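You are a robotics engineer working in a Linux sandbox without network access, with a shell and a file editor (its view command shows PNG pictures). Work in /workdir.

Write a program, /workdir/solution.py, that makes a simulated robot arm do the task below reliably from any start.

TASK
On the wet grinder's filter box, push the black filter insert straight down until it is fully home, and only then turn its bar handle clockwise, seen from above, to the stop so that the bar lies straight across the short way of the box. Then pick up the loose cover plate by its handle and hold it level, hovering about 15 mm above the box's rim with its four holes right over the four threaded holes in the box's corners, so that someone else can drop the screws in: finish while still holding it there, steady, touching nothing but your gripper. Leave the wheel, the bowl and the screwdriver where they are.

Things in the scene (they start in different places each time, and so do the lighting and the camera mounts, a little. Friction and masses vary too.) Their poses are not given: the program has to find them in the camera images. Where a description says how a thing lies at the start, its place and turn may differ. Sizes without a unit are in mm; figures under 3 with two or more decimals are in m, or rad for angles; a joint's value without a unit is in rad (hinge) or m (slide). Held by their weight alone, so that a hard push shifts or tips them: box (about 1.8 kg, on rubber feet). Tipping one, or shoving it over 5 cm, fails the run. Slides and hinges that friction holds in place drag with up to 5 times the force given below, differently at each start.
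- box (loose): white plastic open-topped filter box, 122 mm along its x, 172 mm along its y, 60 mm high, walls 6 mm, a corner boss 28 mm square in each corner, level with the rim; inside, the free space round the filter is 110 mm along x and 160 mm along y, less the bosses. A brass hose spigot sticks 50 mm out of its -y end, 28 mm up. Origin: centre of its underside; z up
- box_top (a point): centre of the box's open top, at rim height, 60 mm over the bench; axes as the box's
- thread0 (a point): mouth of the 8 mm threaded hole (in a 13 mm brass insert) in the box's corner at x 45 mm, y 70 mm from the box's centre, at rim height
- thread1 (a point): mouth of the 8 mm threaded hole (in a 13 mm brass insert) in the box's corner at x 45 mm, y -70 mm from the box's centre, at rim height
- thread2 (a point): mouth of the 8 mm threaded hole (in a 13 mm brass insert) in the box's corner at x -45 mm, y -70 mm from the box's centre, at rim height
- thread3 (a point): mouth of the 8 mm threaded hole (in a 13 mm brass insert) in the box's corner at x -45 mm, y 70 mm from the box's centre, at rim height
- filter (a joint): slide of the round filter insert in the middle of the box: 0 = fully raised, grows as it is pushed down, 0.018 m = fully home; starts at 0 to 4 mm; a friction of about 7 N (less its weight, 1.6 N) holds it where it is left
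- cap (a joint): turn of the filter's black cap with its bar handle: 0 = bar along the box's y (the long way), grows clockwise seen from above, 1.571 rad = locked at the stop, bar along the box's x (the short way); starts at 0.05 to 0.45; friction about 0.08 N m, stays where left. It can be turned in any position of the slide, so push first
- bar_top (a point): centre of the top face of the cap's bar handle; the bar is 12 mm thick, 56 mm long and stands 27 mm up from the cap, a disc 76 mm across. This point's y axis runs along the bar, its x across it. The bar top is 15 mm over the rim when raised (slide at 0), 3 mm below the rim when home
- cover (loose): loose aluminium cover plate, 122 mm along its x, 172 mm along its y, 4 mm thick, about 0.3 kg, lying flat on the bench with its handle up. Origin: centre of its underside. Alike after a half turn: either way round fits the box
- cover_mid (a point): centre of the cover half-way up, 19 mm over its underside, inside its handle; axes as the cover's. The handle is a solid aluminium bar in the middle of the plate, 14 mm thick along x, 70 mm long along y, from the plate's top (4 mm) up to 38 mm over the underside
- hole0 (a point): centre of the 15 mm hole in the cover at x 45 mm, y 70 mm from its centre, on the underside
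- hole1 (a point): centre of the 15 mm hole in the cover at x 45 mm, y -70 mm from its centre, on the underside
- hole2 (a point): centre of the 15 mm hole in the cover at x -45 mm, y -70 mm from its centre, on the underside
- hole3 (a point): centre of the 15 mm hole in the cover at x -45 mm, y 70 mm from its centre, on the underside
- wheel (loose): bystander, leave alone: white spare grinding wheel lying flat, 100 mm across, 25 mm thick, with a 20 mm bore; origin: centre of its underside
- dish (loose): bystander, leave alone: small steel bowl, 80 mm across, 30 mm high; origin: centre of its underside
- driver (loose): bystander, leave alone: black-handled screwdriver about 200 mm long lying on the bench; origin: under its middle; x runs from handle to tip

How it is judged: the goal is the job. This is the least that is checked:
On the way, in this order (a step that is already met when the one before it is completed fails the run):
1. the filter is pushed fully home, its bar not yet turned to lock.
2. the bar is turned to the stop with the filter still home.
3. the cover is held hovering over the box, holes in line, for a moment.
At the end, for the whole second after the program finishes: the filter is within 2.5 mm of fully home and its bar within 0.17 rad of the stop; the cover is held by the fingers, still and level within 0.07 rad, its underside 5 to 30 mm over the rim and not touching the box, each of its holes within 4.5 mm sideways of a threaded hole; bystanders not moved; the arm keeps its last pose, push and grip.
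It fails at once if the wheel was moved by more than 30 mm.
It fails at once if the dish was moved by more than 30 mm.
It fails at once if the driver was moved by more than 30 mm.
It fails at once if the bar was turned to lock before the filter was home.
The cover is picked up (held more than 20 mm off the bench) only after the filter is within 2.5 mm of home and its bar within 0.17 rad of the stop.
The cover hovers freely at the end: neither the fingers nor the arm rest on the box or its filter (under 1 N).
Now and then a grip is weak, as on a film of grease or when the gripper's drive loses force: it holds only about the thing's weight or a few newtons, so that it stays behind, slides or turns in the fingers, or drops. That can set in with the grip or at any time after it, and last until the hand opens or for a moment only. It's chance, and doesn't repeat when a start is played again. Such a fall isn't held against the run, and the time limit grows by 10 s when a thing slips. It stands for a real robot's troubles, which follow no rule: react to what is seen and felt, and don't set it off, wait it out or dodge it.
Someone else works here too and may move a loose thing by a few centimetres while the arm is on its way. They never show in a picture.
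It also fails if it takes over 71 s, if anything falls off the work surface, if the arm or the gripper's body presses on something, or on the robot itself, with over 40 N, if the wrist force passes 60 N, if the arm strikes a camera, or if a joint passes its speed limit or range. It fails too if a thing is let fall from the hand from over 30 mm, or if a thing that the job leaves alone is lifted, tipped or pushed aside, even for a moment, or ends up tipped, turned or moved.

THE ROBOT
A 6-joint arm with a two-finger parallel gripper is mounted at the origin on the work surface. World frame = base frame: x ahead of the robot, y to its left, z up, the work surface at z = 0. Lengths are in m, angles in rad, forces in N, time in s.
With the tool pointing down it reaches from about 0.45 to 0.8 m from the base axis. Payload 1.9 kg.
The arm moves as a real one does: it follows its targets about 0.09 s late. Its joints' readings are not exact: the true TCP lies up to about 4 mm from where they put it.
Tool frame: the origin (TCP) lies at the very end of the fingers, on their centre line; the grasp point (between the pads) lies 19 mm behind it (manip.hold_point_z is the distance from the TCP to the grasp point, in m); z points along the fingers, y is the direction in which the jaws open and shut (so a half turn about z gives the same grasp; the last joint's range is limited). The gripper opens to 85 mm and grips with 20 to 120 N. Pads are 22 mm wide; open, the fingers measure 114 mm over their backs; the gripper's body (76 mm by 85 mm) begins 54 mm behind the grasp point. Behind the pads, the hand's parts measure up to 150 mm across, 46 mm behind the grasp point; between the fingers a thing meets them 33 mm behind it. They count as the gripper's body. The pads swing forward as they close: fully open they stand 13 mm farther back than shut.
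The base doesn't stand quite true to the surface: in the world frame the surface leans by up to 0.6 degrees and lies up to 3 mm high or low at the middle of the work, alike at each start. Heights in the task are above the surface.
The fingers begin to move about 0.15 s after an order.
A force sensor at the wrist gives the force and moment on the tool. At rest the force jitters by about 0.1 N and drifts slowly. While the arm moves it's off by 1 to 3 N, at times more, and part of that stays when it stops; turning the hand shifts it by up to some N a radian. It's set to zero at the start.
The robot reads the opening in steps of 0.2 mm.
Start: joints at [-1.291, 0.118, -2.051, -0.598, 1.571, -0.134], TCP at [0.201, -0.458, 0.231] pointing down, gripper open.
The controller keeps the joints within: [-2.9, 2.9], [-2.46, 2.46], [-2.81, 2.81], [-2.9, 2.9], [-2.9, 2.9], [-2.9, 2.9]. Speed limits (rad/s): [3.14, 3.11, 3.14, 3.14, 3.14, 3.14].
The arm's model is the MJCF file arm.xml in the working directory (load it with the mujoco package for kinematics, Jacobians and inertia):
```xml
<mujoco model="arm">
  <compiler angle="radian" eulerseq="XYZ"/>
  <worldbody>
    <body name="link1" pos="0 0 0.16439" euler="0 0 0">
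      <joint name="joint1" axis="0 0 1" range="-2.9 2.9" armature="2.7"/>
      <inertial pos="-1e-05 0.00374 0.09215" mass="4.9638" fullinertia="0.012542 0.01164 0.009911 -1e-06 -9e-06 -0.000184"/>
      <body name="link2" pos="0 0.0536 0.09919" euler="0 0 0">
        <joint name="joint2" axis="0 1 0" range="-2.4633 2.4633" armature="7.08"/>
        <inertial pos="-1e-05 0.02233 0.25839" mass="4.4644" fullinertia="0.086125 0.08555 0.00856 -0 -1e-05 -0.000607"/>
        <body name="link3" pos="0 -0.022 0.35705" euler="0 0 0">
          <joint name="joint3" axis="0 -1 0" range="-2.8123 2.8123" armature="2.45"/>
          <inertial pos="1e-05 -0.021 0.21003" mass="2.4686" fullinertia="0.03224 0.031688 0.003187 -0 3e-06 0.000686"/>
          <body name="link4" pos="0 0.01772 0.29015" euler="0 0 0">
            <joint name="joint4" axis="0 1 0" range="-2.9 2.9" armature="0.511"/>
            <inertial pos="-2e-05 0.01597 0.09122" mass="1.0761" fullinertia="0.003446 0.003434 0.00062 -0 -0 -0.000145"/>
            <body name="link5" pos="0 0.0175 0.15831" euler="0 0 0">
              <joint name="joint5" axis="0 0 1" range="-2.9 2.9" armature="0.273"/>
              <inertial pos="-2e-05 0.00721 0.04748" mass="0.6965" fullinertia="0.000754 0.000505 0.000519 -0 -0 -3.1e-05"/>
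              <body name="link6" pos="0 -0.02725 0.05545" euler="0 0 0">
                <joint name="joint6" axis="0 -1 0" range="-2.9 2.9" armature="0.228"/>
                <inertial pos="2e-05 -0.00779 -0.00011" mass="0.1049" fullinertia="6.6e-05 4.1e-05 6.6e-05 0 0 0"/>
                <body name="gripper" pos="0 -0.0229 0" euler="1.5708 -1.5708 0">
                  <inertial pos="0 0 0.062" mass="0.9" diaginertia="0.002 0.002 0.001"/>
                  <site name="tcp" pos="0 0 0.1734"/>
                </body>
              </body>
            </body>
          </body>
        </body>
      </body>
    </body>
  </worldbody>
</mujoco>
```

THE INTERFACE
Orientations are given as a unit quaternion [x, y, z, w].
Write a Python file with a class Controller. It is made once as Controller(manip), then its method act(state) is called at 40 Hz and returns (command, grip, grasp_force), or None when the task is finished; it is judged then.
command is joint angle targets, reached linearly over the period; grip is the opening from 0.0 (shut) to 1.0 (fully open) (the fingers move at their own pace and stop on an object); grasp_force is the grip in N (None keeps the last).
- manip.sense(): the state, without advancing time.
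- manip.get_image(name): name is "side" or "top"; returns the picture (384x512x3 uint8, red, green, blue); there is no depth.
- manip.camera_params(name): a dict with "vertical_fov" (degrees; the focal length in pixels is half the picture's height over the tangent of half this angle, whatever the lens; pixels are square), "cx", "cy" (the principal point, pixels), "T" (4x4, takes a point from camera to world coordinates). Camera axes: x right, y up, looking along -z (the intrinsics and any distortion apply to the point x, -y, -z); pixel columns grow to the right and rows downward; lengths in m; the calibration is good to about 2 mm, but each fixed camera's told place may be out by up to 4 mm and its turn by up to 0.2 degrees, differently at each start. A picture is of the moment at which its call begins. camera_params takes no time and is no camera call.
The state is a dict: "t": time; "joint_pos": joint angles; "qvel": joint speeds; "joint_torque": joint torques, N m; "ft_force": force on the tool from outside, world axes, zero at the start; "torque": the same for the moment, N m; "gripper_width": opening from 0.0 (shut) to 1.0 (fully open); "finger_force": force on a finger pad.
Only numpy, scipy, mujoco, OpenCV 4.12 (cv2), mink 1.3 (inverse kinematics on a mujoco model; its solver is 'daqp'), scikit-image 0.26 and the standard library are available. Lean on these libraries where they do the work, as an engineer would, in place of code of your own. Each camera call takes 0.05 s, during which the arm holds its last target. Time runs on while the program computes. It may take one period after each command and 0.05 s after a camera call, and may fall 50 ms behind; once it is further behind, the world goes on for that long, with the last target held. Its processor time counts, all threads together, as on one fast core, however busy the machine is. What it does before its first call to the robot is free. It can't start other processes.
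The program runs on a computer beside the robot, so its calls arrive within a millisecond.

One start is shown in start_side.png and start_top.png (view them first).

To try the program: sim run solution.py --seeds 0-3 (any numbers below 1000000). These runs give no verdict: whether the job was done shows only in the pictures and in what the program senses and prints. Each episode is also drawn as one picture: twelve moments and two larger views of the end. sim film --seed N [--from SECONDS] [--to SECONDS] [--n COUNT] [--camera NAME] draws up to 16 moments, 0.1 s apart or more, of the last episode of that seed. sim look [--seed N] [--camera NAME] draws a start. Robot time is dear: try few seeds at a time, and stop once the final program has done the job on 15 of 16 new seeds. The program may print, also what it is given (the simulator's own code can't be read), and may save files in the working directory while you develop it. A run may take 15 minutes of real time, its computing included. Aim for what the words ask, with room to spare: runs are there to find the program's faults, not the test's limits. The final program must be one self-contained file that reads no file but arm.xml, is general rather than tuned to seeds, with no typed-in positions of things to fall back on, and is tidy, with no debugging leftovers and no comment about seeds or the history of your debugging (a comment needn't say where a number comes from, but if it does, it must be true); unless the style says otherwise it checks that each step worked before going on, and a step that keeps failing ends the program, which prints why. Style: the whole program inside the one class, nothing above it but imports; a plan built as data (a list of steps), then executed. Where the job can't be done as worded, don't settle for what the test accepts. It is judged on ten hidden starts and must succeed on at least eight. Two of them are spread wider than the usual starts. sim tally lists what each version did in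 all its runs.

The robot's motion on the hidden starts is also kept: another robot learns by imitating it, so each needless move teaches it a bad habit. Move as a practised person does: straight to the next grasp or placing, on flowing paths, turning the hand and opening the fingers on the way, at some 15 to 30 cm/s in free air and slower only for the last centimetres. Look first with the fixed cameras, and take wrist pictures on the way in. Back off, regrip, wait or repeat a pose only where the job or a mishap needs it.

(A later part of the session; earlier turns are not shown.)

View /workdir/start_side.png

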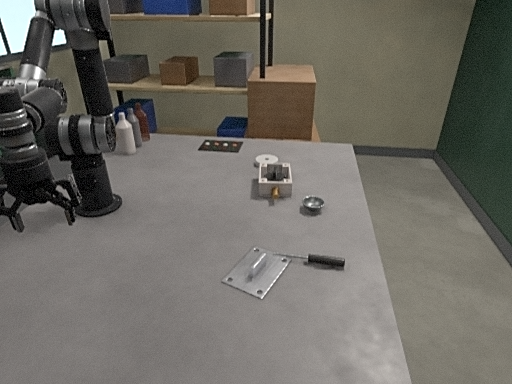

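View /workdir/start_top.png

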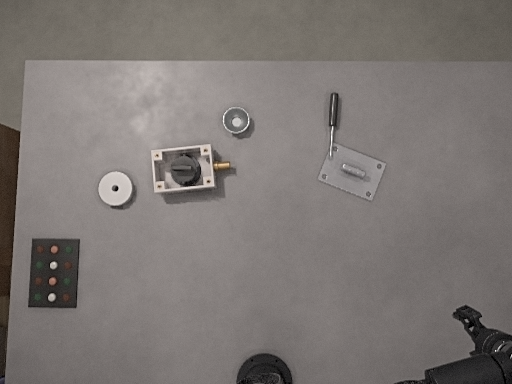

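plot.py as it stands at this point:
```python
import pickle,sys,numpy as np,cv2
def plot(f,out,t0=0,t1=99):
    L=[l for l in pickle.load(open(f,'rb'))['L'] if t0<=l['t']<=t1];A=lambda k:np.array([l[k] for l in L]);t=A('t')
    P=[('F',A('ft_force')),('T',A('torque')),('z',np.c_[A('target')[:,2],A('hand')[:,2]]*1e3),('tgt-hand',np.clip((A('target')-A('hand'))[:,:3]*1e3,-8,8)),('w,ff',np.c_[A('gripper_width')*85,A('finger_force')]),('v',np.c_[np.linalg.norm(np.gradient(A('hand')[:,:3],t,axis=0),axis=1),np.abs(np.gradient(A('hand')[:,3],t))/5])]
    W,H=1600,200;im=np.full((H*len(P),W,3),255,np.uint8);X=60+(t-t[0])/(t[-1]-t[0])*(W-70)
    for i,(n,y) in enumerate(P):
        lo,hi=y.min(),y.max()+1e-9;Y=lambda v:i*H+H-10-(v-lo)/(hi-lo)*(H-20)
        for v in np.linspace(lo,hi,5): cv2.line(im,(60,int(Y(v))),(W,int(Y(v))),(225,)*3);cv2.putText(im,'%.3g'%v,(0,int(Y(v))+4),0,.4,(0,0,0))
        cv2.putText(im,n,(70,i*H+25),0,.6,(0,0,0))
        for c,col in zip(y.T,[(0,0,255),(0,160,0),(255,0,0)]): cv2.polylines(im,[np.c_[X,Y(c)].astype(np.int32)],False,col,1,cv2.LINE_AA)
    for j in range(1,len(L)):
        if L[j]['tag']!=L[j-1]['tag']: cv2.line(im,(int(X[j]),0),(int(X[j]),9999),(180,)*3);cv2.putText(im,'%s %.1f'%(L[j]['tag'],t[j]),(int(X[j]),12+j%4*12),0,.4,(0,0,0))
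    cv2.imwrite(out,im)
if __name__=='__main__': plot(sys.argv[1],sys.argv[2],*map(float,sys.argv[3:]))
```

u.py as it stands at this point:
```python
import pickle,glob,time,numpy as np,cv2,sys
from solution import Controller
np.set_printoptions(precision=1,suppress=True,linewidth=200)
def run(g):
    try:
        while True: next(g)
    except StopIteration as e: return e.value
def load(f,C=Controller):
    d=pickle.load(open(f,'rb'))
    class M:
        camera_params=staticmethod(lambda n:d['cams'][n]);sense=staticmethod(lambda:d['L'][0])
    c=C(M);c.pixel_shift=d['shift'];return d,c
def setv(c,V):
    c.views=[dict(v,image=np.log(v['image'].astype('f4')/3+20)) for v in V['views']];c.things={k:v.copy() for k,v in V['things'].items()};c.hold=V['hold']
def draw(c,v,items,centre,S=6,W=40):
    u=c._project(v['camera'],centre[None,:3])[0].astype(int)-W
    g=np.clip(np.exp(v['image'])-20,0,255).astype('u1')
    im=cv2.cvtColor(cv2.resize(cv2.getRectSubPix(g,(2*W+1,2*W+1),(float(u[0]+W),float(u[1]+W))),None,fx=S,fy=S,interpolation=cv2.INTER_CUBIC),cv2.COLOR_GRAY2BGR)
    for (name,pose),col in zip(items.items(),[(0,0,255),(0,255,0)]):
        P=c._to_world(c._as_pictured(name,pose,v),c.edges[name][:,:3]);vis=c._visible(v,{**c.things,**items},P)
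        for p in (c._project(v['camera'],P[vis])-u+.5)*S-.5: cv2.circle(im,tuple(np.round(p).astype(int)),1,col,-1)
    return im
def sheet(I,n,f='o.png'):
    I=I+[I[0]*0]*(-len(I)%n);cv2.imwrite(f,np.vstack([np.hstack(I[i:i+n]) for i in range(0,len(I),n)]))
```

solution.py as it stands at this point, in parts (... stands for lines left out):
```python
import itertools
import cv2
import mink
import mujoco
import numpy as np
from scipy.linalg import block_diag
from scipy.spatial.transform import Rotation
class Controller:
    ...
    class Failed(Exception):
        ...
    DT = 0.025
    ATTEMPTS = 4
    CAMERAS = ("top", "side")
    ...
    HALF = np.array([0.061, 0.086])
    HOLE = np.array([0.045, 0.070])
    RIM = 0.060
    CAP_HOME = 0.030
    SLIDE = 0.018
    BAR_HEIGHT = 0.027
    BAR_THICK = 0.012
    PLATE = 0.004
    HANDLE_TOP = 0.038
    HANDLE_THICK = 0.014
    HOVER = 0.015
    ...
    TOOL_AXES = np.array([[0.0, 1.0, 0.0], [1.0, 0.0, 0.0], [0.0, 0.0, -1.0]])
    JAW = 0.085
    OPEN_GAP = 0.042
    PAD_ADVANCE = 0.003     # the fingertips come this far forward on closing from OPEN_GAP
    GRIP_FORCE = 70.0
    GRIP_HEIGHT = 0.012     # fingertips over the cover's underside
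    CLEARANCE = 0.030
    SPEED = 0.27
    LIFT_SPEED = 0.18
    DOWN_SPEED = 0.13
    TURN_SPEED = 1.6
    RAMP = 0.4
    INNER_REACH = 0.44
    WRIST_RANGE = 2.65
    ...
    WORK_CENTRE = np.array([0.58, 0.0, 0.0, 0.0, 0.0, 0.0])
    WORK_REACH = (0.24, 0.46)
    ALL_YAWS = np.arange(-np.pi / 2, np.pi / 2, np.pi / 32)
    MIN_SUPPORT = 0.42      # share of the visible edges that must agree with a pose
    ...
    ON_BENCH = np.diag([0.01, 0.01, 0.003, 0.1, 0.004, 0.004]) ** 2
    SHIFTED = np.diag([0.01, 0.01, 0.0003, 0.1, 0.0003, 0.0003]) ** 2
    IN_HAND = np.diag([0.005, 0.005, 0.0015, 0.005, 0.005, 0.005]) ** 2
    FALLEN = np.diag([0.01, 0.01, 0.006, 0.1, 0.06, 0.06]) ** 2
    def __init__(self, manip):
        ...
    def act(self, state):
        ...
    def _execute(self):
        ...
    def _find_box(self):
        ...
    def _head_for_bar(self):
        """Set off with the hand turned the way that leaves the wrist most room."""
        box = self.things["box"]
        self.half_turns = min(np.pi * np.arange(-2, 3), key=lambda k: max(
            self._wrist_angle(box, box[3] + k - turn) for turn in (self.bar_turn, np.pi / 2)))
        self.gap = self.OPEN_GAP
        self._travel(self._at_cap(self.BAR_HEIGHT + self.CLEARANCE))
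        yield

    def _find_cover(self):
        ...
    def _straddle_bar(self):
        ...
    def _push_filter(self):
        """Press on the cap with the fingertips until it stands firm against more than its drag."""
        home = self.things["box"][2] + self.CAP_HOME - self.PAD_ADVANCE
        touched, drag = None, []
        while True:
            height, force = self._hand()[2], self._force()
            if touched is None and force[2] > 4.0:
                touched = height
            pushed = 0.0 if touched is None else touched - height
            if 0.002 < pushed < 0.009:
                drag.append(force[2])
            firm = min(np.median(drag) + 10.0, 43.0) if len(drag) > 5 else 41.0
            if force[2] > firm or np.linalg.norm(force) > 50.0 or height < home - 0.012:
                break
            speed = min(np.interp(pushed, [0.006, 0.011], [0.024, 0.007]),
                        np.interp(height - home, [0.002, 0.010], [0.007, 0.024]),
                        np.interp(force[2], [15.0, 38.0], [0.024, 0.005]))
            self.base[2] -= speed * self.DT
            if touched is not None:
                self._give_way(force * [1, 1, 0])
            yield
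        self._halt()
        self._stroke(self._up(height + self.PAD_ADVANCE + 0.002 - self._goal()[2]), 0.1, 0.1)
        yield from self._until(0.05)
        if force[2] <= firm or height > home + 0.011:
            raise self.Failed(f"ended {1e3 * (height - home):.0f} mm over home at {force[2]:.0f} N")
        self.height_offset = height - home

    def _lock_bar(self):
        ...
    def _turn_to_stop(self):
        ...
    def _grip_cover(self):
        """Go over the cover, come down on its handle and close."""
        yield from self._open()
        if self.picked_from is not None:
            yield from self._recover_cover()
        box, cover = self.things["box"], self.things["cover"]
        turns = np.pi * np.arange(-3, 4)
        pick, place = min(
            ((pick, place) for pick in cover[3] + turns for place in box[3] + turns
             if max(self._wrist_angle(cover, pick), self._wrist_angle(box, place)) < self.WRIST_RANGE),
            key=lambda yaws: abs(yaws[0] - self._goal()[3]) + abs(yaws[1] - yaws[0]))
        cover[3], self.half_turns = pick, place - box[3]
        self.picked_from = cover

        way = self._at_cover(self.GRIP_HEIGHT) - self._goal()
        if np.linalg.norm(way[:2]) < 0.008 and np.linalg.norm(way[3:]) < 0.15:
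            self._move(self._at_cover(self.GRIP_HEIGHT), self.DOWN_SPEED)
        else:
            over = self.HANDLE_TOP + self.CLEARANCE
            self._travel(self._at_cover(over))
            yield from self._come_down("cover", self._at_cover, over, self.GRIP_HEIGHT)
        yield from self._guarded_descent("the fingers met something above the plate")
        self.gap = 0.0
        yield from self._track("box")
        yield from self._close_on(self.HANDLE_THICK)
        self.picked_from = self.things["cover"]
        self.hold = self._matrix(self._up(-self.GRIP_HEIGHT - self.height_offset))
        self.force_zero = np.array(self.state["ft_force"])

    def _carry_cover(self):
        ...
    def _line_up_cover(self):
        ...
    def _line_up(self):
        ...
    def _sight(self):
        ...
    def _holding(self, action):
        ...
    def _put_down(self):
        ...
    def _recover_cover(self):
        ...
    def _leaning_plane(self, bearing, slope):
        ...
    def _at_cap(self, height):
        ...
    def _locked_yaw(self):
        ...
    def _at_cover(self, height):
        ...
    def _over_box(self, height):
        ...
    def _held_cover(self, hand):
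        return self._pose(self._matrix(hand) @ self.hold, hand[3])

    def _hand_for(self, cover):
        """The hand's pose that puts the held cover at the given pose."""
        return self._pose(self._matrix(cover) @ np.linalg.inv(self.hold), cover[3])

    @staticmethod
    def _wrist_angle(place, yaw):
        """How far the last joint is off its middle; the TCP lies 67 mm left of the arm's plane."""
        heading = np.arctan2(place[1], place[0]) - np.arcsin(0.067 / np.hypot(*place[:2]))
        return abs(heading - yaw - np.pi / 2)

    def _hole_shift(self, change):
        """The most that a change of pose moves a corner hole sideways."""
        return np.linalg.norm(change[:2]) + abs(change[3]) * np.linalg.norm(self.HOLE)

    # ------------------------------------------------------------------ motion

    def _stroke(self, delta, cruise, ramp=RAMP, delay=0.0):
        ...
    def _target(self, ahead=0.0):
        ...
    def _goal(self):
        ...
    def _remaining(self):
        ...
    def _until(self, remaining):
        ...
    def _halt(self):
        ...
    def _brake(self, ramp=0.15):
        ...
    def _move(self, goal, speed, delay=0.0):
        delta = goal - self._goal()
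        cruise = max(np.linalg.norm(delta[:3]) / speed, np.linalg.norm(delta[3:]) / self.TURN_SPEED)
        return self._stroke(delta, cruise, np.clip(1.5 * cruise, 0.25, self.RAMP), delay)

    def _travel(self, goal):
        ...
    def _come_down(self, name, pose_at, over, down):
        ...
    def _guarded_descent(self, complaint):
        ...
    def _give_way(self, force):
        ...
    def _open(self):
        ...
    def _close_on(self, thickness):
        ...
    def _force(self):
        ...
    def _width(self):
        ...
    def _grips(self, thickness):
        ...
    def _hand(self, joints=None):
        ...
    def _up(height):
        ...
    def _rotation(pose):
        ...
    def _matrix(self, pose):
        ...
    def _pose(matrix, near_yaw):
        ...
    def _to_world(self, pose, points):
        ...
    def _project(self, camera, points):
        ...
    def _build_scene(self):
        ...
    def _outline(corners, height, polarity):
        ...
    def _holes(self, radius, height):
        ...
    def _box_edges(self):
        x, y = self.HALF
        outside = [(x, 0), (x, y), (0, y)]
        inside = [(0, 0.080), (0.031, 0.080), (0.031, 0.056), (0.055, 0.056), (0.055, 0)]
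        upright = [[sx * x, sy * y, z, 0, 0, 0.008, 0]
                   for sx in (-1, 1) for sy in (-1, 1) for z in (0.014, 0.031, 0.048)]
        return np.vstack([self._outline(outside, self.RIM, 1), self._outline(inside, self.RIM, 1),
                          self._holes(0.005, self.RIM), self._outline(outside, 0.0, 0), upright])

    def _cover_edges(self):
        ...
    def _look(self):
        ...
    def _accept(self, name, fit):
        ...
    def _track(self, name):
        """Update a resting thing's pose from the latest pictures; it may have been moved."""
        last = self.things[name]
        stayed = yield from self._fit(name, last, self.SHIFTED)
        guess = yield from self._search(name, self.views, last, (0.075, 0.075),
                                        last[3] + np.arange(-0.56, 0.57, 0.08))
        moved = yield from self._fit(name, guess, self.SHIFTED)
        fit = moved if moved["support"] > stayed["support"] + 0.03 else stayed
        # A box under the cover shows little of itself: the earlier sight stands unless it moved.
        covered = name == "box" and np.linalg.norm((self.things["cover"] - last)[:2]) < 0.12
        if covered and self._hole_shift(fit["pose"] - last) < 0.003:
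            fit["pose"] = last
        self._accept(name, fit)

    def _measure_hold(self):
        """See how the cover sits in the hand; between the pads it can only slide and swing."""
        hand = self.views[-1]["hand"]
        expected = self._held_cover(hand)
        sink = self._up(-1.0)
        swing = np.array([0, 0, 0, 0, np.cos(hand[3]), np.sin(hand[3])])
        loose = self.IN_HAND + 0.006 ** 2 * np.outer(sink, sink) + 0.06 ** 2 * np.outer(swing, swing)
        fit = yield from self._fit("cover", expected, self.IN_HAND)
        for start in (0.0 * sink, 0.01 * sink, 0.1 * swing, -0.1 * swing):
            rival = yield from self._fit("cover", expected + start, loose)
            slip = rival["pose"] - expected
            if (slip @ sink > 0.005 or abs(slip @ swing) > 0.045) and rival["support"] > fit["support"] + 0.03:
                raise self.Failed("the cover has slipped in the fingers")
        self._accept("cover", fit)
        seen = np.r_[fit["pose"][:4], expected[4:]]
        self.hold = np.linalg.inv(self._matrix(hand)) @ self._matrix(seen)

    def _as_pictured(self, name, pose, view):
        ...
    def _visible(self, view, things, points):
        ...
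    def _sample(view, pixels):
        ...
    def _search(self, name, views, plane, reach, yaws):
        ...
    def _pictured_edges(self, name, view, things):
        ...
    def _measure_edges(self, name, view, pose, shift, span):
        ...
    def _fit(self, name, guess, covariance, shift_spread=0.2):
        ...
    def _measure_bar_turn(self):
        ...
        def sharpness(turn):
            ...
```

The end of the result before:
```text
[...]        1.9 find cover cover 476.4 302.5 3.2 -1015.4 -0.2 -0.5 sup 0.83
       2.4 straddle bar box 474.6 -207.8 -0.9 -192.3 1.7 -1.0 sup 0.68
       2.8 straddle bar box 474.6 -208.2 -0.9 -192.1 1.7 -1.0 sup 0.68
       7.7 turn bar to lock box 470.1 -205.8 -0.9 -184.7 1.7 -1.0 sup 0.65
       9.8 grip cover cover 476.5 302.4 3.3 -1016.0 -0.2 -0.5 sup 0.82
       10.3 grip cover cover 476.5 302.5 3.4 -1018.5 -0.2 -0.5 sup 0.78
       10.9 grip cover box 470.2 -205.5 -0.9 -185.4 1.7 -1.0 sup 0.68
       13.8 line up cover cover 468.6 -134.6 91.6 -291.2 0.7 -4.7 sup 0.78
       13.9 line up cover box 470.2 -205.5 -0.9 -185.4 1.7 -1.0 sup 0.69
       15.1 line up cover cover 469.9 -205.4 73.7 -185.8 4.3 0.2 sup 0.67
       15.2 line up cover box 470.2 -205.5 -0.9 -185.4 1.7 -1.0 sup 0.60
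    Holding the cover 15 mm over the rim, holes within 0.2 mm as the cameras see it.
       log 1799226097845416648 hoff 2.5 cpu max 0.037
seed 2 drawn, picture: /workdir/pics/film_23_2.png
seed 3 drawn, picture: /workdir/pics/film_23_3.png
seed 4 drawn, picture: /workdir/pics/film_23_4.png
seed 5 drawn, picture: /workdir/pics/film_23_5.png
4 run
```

```bash
cd /workdir; python plot.py data/r_1799226097844883357.pkl pl.png 0 23; python - <<'E'
from u import *
d,c=load('data/r_1799226097844883357.pkl')
L=d['L'];v=np.array([abs(l['qvel']).max() for l in L]);print(L[v.argmax()]['t'],L[v.argmax()]['qvel'])
for l in L:
    if 19.3<l['t']<20.8: print(round(l['t'],2),l['tag'],l['hand']*1e3,l['ft_force'],l['torque']*100,round(l['gripper_width']*85,1),round(l['finger_force'],1))
for f in sorted(glob.glob('data/r_*')+glob.glob('old/r_*')):
    d,c=load(f);setv(c,d['V'][1]);b=c.things['box'];E=c.edges['box'].copy()
    c.things={'box':b};o=[]
    for z in (0,.002,.004,.006):
        e=E[E[:,2]==0].copy();e[:,2]=z;c.edges['box']=e
        J,n,off,st=c._measure_edges('box',c.views[1],b,np.zeros(2),2.);o.append(((off*J[:,2]*st).sum()/(J[:,2]**2*st).sum()+z)*1e3)
    print(np.array(o))
E
```

View /workdir/pl.png

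```text
10.225 [-0.5  0.1  0.2  0.   0.  -1.9]
19.32 grip cover [ 510.4  115.3   76.  -381.4    6.8  -11.7] [1.4 0.1 0.1] [ 0.7 -3.4  1.1] 42.1 0.0
19.35 grip cover [ 510.4  115.3   76.  -381.2    6.9  -11.7] [1.3 0.3 0.1] [ 0.9 -3.5  1.5] 42.1 0.0
19.38 grip cover [ 510.4  115.3   76.  -381.1    6.8  -11.7] [ 1.4  0.3 -0. ] [ 1.5 -4.8  1. ] 39.6 0.0
19.4 grip cover [ 510.4  115.2   76.  -381.     6.8  -11.7] [1.3 0.2 0. ] [-0.1 -4.6  0.9] 36.1 0.0
19.43 grip cover [ 510.4  115.2   76.  -380.8    6.8  -11.7] [ 1.2  0.2 -0.1] [ 0.7 -4.2  1.5] 32.6 0.0
19.45 grip cover [ 510.4  115.3   76.  -380.6    6.9  -11.7] [ 1.2  0.3 -0.1] [ 0.2 -4.1  2.2] 28.8 0.0
19.48 grip cover [ 510.4  115.2   76.  -380.5    6.8  -11.7] [ 1.4  0.2 -0. ] [ 0.2 -3.8  1.7] 25.1 0.0
19.5 grip cover [ 510.5  115.2   76.1 -380.5    6.8  -12. ] [ 2.8 -0.4  1.6] [ -4.7 -16.9   2.4] 21.4 0.1
19.52 grip cover [ 510.5  115.2   76.1 -380.3    6.9  -12.1] [3.3 0.1 1.3] [ -8.3 -36.5   3.4] 17.7 0.9
19.55 grip cover [ 510.5  115.3   76.2 -380.2    7.1  -12.3] [-4.2  0.2  8.8] [ 14.6 124.   17.6] 14.0 9.6
19.57 grip cover [ 510.7  115.3   76.4 -380.     7.1  -13.2] [2.5 1.2 8.4] [ 35.3   6.1 -10.8] 12.7 73.1
19.6 grip cover [ 510.7  115.3   76.4 -379.9    7.1  -13.4] [1.1 1.2 4. ] [25.6 32.8 -5.8] 12.7 72.5
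19.62 grip cover [ 510.7  115.3   76.4 -379.9    7.1  -13.4] [1.3 1.4 4.3] [35.4 33.6 -4.9] 12.7 72.5
19.65 carry cover [ 510.7  115.3   76.4 -380.     7.1  -13.4] [1.2 1.6 4.2] [38.9 33.5 -4.6] 12.7 72.5
19.68 carry cover [ 510.7  115.3   76.4 -379.9    7.1  -13.4] [1.2 1.5 4.2] [36.3 33.9 -4.5] 12.7 72.5
19.7 carry cover [ 510.8  115.3   76.4 -379.9    7.1  -13.4] [1.2 1.3 4.1] [35.3 32.7 -5.2] 12.7 72.5
19.73 carry cover [ 510.7  115.3   76.4 -380.     7.1  -13.4] [1.2 1.4 4.2] [36.1 33.5 -5.3] 12.7 72.5
19.75 carry cover [ 510.8  115.3   76.4 -379.9    7.   -13.4] [0.6 0.3 4.5] [13.  48.3  8.4] 12.7 72.6
19.77 carry cover [ 510.7  115.3   76.4 -379.9    7.   -13.4] [0.5 0.1 4.3] [ 9.8 48.8  8.6] 12.7 72.6
19.8 carry cover [ 510.7  115.3   76.4 -379.9    7.   -13.3] [-0.3  0.6  3. ] [14.5 56.2 10.8] 13.0 53.2
19.82 carry cover [ 510.7  115.3   76.4 -379.9    7.   -13.3] [-0.1  0.7  1.9] [14.7 46.8  9.3] 13.6 26.2
19.85 carry cover [ 510.7  115.3   76.3 -379.9    7.   -13.2] [0.5 0.5 1.1] [11.2 33.6  6.6] 13.6 19.2
19.88 carry cover [ 510.7  115.3   76.3 -379.9    7.   -13.2] [0.6 0.6 0.7] [ 9.5 30.7  6.6] 13.6 16.7
19.9 carry cover [ 510.7  115.3   76.3 -379.9    7.   -13.1] [1.8 0.9 1.4] [12.6  9.   6.7] 13.8 15.9
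19.93 carry cover [ 510.6  115.3   76.3 -379.9    6.9  -12.6] [2.4 0.5 1.5] [ 5.2 -2.3  3.1] 13.8 15.4
19.95 carry cover [ 510.4  115.2   76.3 -379.9    6.9  -11.9] [2.3 0.8 1.2] [ 9.6 -2.7  0.9] 13.8 15.2
19.98 carry cover [ 510.2  115.2   76.3 -379.9    6.8  -11.1] [2.4 0.6 0.8] [11.5 -4.2 -1. ] 13.8 14.7
20.0 carry cover [ 510.1  115.2   76.3 -379.9    6.8  -10.6] [2.2 0.6 0.1] [11.8 -3.6 -0.7] 13.8 13.9
20.02 carry cover [ 510.   115.2   76.4 -379.9    6.8  -10.4] [ 2.2  0.7 -0.7] [12.2 -2.8 -1. ] 13.8 13.5
20.05 carry cover [ 510.   115.2   76.4 -379.9    6.7  -10.3] [ 2.   0.7 -1.2] [11.7 -1.4 -1.1] 13.8 13.4
20.07 carry cover [ 510.   115.2   76.5 -379.9    6.8  -10.3] [ 2.   0.7 -1. ] [13.7 -1.  -1.9] 13.8 13.3
20.1 carry cover [ 510.   115.2   76.5 -379.9    6.7  -10.3] [ 1.9  0.8 -1.2] [12.5 -1.7 -1.6] 13.8 13.3
20.12 carry cover [ 510.   115.2   76.5 -379.9    6.7  -10.3] [ 1.9  0.8 -1.2] [13.7 -2.  -1.7] 13.8 13.3
20.15 carry cover [ 510.   115.2   76.5 -379.9    6.8  -10.3] [ 1.9  0.7 -1.1] [12.9 -1.3 -2.1] 13.8 13.3
20.18 carry cover [ 510.   115.2   76.5 -379.9    6.7  -10.3] [ 2.1  0.7 -1.1] [13.5 -0.2 -0.7] 13.8 13.3
20.2 carry cover [ 510.   115.2   76.5 -379.9    6.8  -10.3] [ 2.   0.7 -1.1] [13.9 -0.4 -0.5] 13.8 13.3
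20.23 carry cover [ 510.   115.2   76.5 -379.9    6.8  -10.3] [ 2.   0.7 -1.2] [13.1 -1.6 -1.6] 13.8 13.3
20.25 carry cover [ 510.   115.2   76.5 -379.9    6.7  -10.3] [ 1.9  0.7 -1.1] [13.4 -1.  -2. ] 13.8 13.3
20.27 carry cover [ 510.   115.2   76.5 -379.9    6.8  -10.3] [ 2.   0.8 -1. ] [12.1 -1.4 -0.2] 13.8 13.3
20.3 carry cover [ 510.   115.2   76.5 -379.9    6.8  -10.3] [ 1.9  0.7 -1.1] [11.6 -1.2 -0.4] 13.8 13.3
20.32 carry cover [ 510.   115.2   76.5 -379.9    6.7  -10.3] [ 1.9  0.7 -1.1] [14.9  0.6 -2.1] 13.8 13.3
20.35 carry cover [ 510.   115.2   76.5 -379.9    6.8  -10.3] [ 1.7  0.7 -1.3] [12.7  0.5 -0.2] 13.8 13.4
20.38 carry cover [ 510.   115.2   76.5 -379.9    6.8  -10.5] [ 0.8  0.5 -1.8] [11.3 21.5 -0.6] 13.8 13.3
20.4 carry cover [ 510.1  115.2   76.6 -379.7    6.8  -10.8] [ 1.   0.7 -1.7] [11.  19.6  1.2] 13.6 14.2
20.43 carry cover [ 510.1  115.2   76.6 -379.5    6.8  -11.1] [ 1.1  0.5 -1.7] [ 9.4 19.4  1.6] 13.6 14.9
20.45 carry cover [ 510.2  115.2   76.7 -379.4    6.9  -11.4] [ 1.1  0.8 -1.5] [ 9.1 19.9  2.3] 13.6 14.9
20.48 carry cover [ 510.3  115.2   76.7 -379.4    6.9  -11.7] [ 1.   0.8 -1.3] [ 7.5 18.3  3.8] 13.6 14.9
20.5 carry cover [ 510.3  115.2   76.7 -379.4    6.9  -11.9] [ 0.8  0.6 -1. ] [ 7.9 21.7  3.1] 13.6 15.0
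20.52 grip cover [ 510.3  115.2   76.7 -379.4    6.9  -12. ] [ 0.9  0.4 -0.7] [ 4.6 26.6  3.1] 13.6 15.1
20.55 grip cover [ 510.4  115.2   76.7 -379.4    6.9  -12. ] [ 0.8 -0.1  0. ] [ 1.2 27.2  3.9] 13.6 15.3
20.57 grip cover [ 510.4  115.2   76.6 -379.4    6.9  -12.1] [0.9 0.1 0.4] [ 3.1 28.7  3.4] 13.6 15.5
20.6 grip cover [ 510.4  115.2   76.6 -379.4    6.9  -12.2] [0.9 0.  0.5] [ 1.  29.3  2.4] 13.6 15.7
20.62 grip cover [ 510.4  115.2   76.5 -379.4    6.9  -12.2] [ 0.9 -0.1  0.8] [ 0.1 28.8  2.3] 13.6 16.0
20.65 grip cover [ 510.5  115.2   76.5 -379.4    6.9  -12.3] [ 1.  -0.2  1. ] [-1.6 27.6  2.3] 13.6 16.2
20.68 grip cover [ 510.4  115.2   76.5 -379.4    6.9  -12.3] [ 0.9 -0.3  1.2] [-3.  27.4  3.6] 13.6 16.5
20.7 grip cover [ 510.5  115.2   76.4 -379.4    6.9  -12.3] [ 1.4  0.7 -0.1] [ 2.9 -3.1  2.3] 16.0 0.0
20.73 grip cover [ 510.4  115.2   76.4 -379.4    6.9  -12.2] [1.3 0.4 0. ] [ 0.8 -2.4  1.5] 19.5 0.0
20.75 grip cover [ 510.5  115.2   76.3 -379.4    6.9  -12.2] [1.3 0.5 0. ] [ 2.2 -2.9  1.7] 23.3 0.0
20.77 grip cover [ 510.4  115.2   76.3 -379.4    6.9  -12.1] [1.3 0.5 0. ] [ 0.8 -2.9  2. ] 27.0 0.0
[2.  2.  2.  3.5]
[1.4 2.9 2.9 3. ]
[1.9 1.9 2.  1.8]
[-0.6 -0.5 -0.3  4.9]
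[-0.5 -0.   1.3  3.1]
[1.1 2.5 3.6 3.6]
[1.3 2.9 2.9 3. ]
[1.  1.1 2.2 1.9]
```

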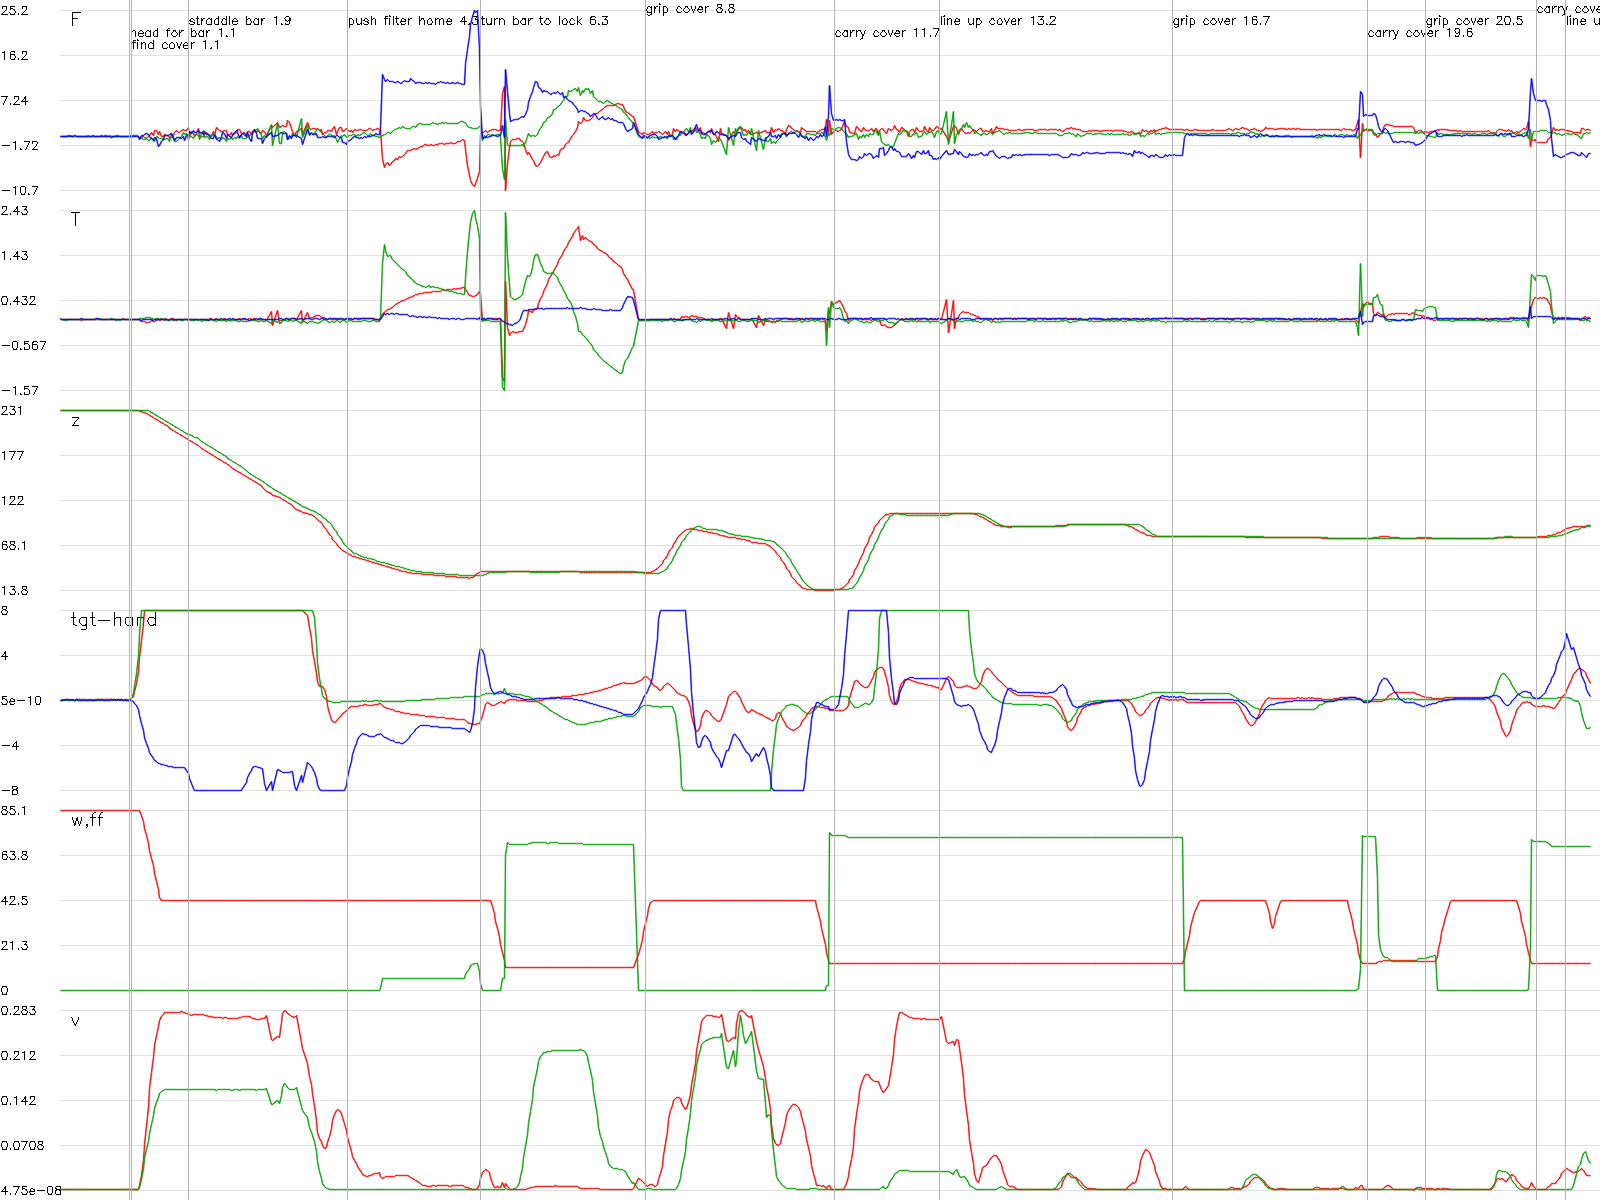

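```bash
cd /workdir; cat > ed.py <<'E'
s=open('solution.py').read()
def between(a,b,new):
    global s
    i=s.index(a);j=s.index(b,i);s=s[:i]+new+s[j:]
def rep(a,b):
    global s
    assert s.count(a)==1,a
    s=s.replace(a,b)
def save(): open('solution.py','w').write(s);open('dev.py','w').write(s+open('dev_tail.py').read())
E
python - <<'E'
from ed import *
between('        fit = moved if moved["support"] > stayed','    def _measure_hold','''        gain = moved["support"] - stayed["support"]
        if name == "box" and np.linalg.norm((self.things["cover"] - last)[:2]) < 0.12:
            # A box under the cover shows little: the earlier sight stands unless it clearly moved.
            if gain > 0.08 and self._hole_shift(moved["pose"] - last) > 0.009:
                self._accept(name, moved)
        else:
            self._accept(name, moved if gain > 0.03 else stayed)

''')
rep('self._outline(outside, 0.0, 0)','self._outline(outside, 0.002, 0)')
rep('130000 //','200000 //')
rep('''self.height_offset))
        self.force_zero = np.array(self.state["ft_force"])
''','''self.height_offset))
''')
rep('> 15.0:','> 25.0:')
rep('''        touched, drag = None, []
''','''        centred = self._goal()
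        touched, drag = None, []
''')
rep('''        self._stroke(self._up(height + self.PAD_ADVANCE + 0.002 - self._goal()[2]), 0.1, 0.1)
        yield from self._until(0.05)
''','''        self._stroke(self._up(height + self.PAD_ADVANCE + 0.002 - self._goal()[2]), 0.1, 0.1)
        self._stroke(np.r_[(centred - self._goal())[:2], np.zeros(4)], 0.12, 0.12, delay=0.1)
        yield from self._until(0.17)
''')
rep('''        cruise = max(np.linalg.norm(delta[:3]) / speed, np.linalg.norm(delta[3:]) / self.TURN_SPEED)
''','''        turn = max(abs(self._wrist_angle(goal) - self._wrist_angle(self._goal())), *np.abs(delta[4:]))
        cruise = max(np.linalg.norm(delta[:3]) / speed, turn / self.TURN_SPEED)
''')
between('    def _wrist_angle(','    def _hole_shift','''    def _wrist_angle(pose):
        """The last joint's angle at a hand pose; the TCP lies 67 mm left of the arm's plane."""
        heading = np.arctan2(pose[1], pose[0]) - np.arcsin(0.067 / np.hypot(*pose[:2]))
        return heading - pose[3] - np.pi / 2

    def _wrist_room(self, place, yaw):
        return self.WRIST_RANGE - abs(self._wrist_angle(np.r_[place[:3], yaw]))

''')
rep('''min(np.pi * np.arange(-2, 3), key=lambda k: max(
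            self._wrist_angle(box,''','''max(np.pi * np.arange(-2, 3), key=lambda k: min(
            self._wrist_room(box,''')
rep('if max(self._wrist_angle(cover, pick), self._wrist_angle(box, place)) < self.WRIST_RANGE)','if min(self._wrist_room(cover, pick), self._wrist_room(box, place)) > 0)')
save()
E
cat > chk_tail.py <<'E'


_D = Controller
class Controller(_D):
    def __init__(s,m):
        super().__init__(m); s.plan.append(('check',s._check,'check'))
    def _check(s):
        s.tag='check';box=s.things['box'].copy();z0=s._hand()[2];f0=s.state['ft_force'][2]
        while s.state['ft_force'][2]-f0<2.5 and s._hand()[2]>z0-.03:
            s.base[2]-=.012*s.DT;yield
        print('   CHECK gap by touch %.1f mm'%((z0-s._hand()[2])*1e3))
        s.things['cover']=s._held_cover(s._hand());s.hold=None
        yield from s._open()
        g=s._goal();s._travel(np.r_[g[0]-.05,g[1]-.25*np.sign(g[1]),.14,g[3]-.5*np.sign(g[1]),0,0]);yield from s._until(-.1)
        yield from s._look()
        del s.things['box'];s.views=s.views[:1];E=s.edges['cover'];s.edges['cover']=E[E[:,6]>0]
        r=yield from s._fit('cover',box+[0,0,.06,0,0,0],s.SHIFTED,.01)
        print('   CHECK cover-box',((r['pose']-box)[[0,1,3]]*1e3).round(1));s.things['box']=box
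E
cat dev.py chk_tail.py > chk.py; rm data/r_*; sim run chk.py --seeds 3-6 | grep -v "straddle\|find "
```

```text
seed 3: ran (19.17 s)
  peaks (forces smoothed over 0.04 s; joint_speed as a share of its limit): {'wrist_N': 24.55, 'joint_speed': 0.37}; upsets: ['cover was moved 25 mm at 3.2 s']
  printed:
       8.2 turn bar to lock box 537.4 -138.1 -0.9 63.3 0.4 0.6 sup 0.65
       9.6 grip cover cover 487.9 180.8 0.6 -1754.9 -0.3 0.7 sup 0.71
       10.0 grip cover cover 488.3 180.3 0.6 -1750.2 -0.3 0.7 sup 0.65
       10.6 grip cover box 537.3 -138.2 -1.0 61.7 0.4 0.6 sup 0.70
       12.9 line up cover cover 527.5 -73.6 91.3 -2806.1 -0.4 -3.3 sup 0.54
       14.0 line up cover cover 537.7 -139.1 73.9 -3080.3 1.3 1.6 sup 0.57
    Holding the cover 15 mm over the rim, holes within 0.8 mm as the cameras see it.
       CHECK gap by touch 14.7 mm
       CHECK cover-box [-1.  -0.3 17.2]
       log 1799226206713157663 hoff 3.1 cpu max 0.044
seed 4: ran (19.57 s)
  peaks (forces smoothed over 0.04 s; joint_speed as a share of its limit): {'wrist_N': 26.03, 'joint_speed': 0.64}
  printed:
       8.6 turn bar to lock box 516.3 117.6 0.0 -400.7 2.3 -0.4 sup 0.60
       10.1 grip cover cover 519.4 -194.9 -2.1 -557.6 -0.2 -0.5 sup 0.72
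       10.5 grip cover cover 519.3 -195.0 -2.2 -555.1 -0.2 -0.5 sup 0.65
       11.1 grip cover box 516.3 117.8 0.0 -402.4 2.3 -0.4 sup 0.67
       13.4 line up cover cover 512.2 47.5 89.7 -441.2 -1.1 2.3 sup 0.56
       14.5 line up cover cover 515.8 117.7 73.2 -402.6 2.3 0.7 sup 0.59
    Holding the cover 13 mm over the rim, holes within 0.3 mm as the cameras see it.
       CHECK gap by touch 13.6 mm
       CHECK cover-box [  0.4  -0.6 -34. ]
       log 1799226206691472661 hoff 4.0 cpu max 0.043
seed 5: ran (19.75 s)
  peaks (forces smoothed over 0.04 s; joint_speed as a share of its limit): {'wrist_N': 26.02, 'joint_speed': 0.4}
  printed:
       7.3 turn bar to lock box 471.5 -206.9 -0.6 -190.5 1.7 -1.2 sup 0.68
       9.5 grip cover cover 476.6 301.6 3.6 -1016.1 -0.2 -0.4 sup 0.82
       9.9 grip cover cover 476.6 301.8 3.6 -1019.5 -0.2 -0.4 sup 0.79
       10.6 grip cover box 471.5 -206.8 -0.6 -191.4 1.7 -1.2 sup 0.70
       13.5 line up cover cover 471.2 -135.1 93.0 -296.7 -0.7 -6.9 sup 0.78
       14.7 line up cover cover 471.1 -206.9 74.1 -191.8 4.1 -0.3 sup 0.69
    Holding the cover 15 mm over the rim, holes within 0.4 mm as the cameras see it.
       CHECK gap by touch 13.6 mm
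       CHECK cover-box [  3.1   0.1 -14.1]
       log 1799226206691257580 hoff 2.2 cpu max 0.042
seed 6: ran (20.77 s)
  peaks (forces smoothed over 0.04 s; joint_speed as a share of its limit): {'wrist_N': 27.79, 'joint_speed': 0.35}
  printed:
       9.0 turn bar to lock box 473.1 153.0 0.0 -119.4 2.0 -0.1 sup 0.66
       10.8 grip cover cover 568.4 -271.1 -0.1 -1129.5 0.4 -0.1 sup 0.69
       11.3 grip cover cover 568.3 -270.7 -0.1 -1132.6 0.4 -0.1 sup 0.65
       11.9 grip cover box 473.0 153.2 -0.0 -120.5 2.0 -0.1 sup 0.72
       14.6 line up cover cover 486.7 85.8 88.5 -283.9 1.3 -0.9 sup 0.60
       15.7 line up cover cover 472.8 152.9 73.8 -120.9 1.4 0.4 sup 0.60
    Holding the cover 14 mm over the rim, holes within 0.3 mm as the cameras see it.
       CHECK gap by touch 13.7 mm
       CHECK cover-box [-0.7 -0.1 -1.9]
       log 1799226206680952245 hoff 4.3 cpu max 0.043
seed 3 drawn, picture: /workdir/pics/film_27_3.png
seed 4 drawn, picture: /workdir/pics/film_27_4.png
seed 5 drawn, picture: /workdir/pics/film_27_5.png
seed 6 drawn, picture: /workdir/pics/film_27_6.png
4 run
```

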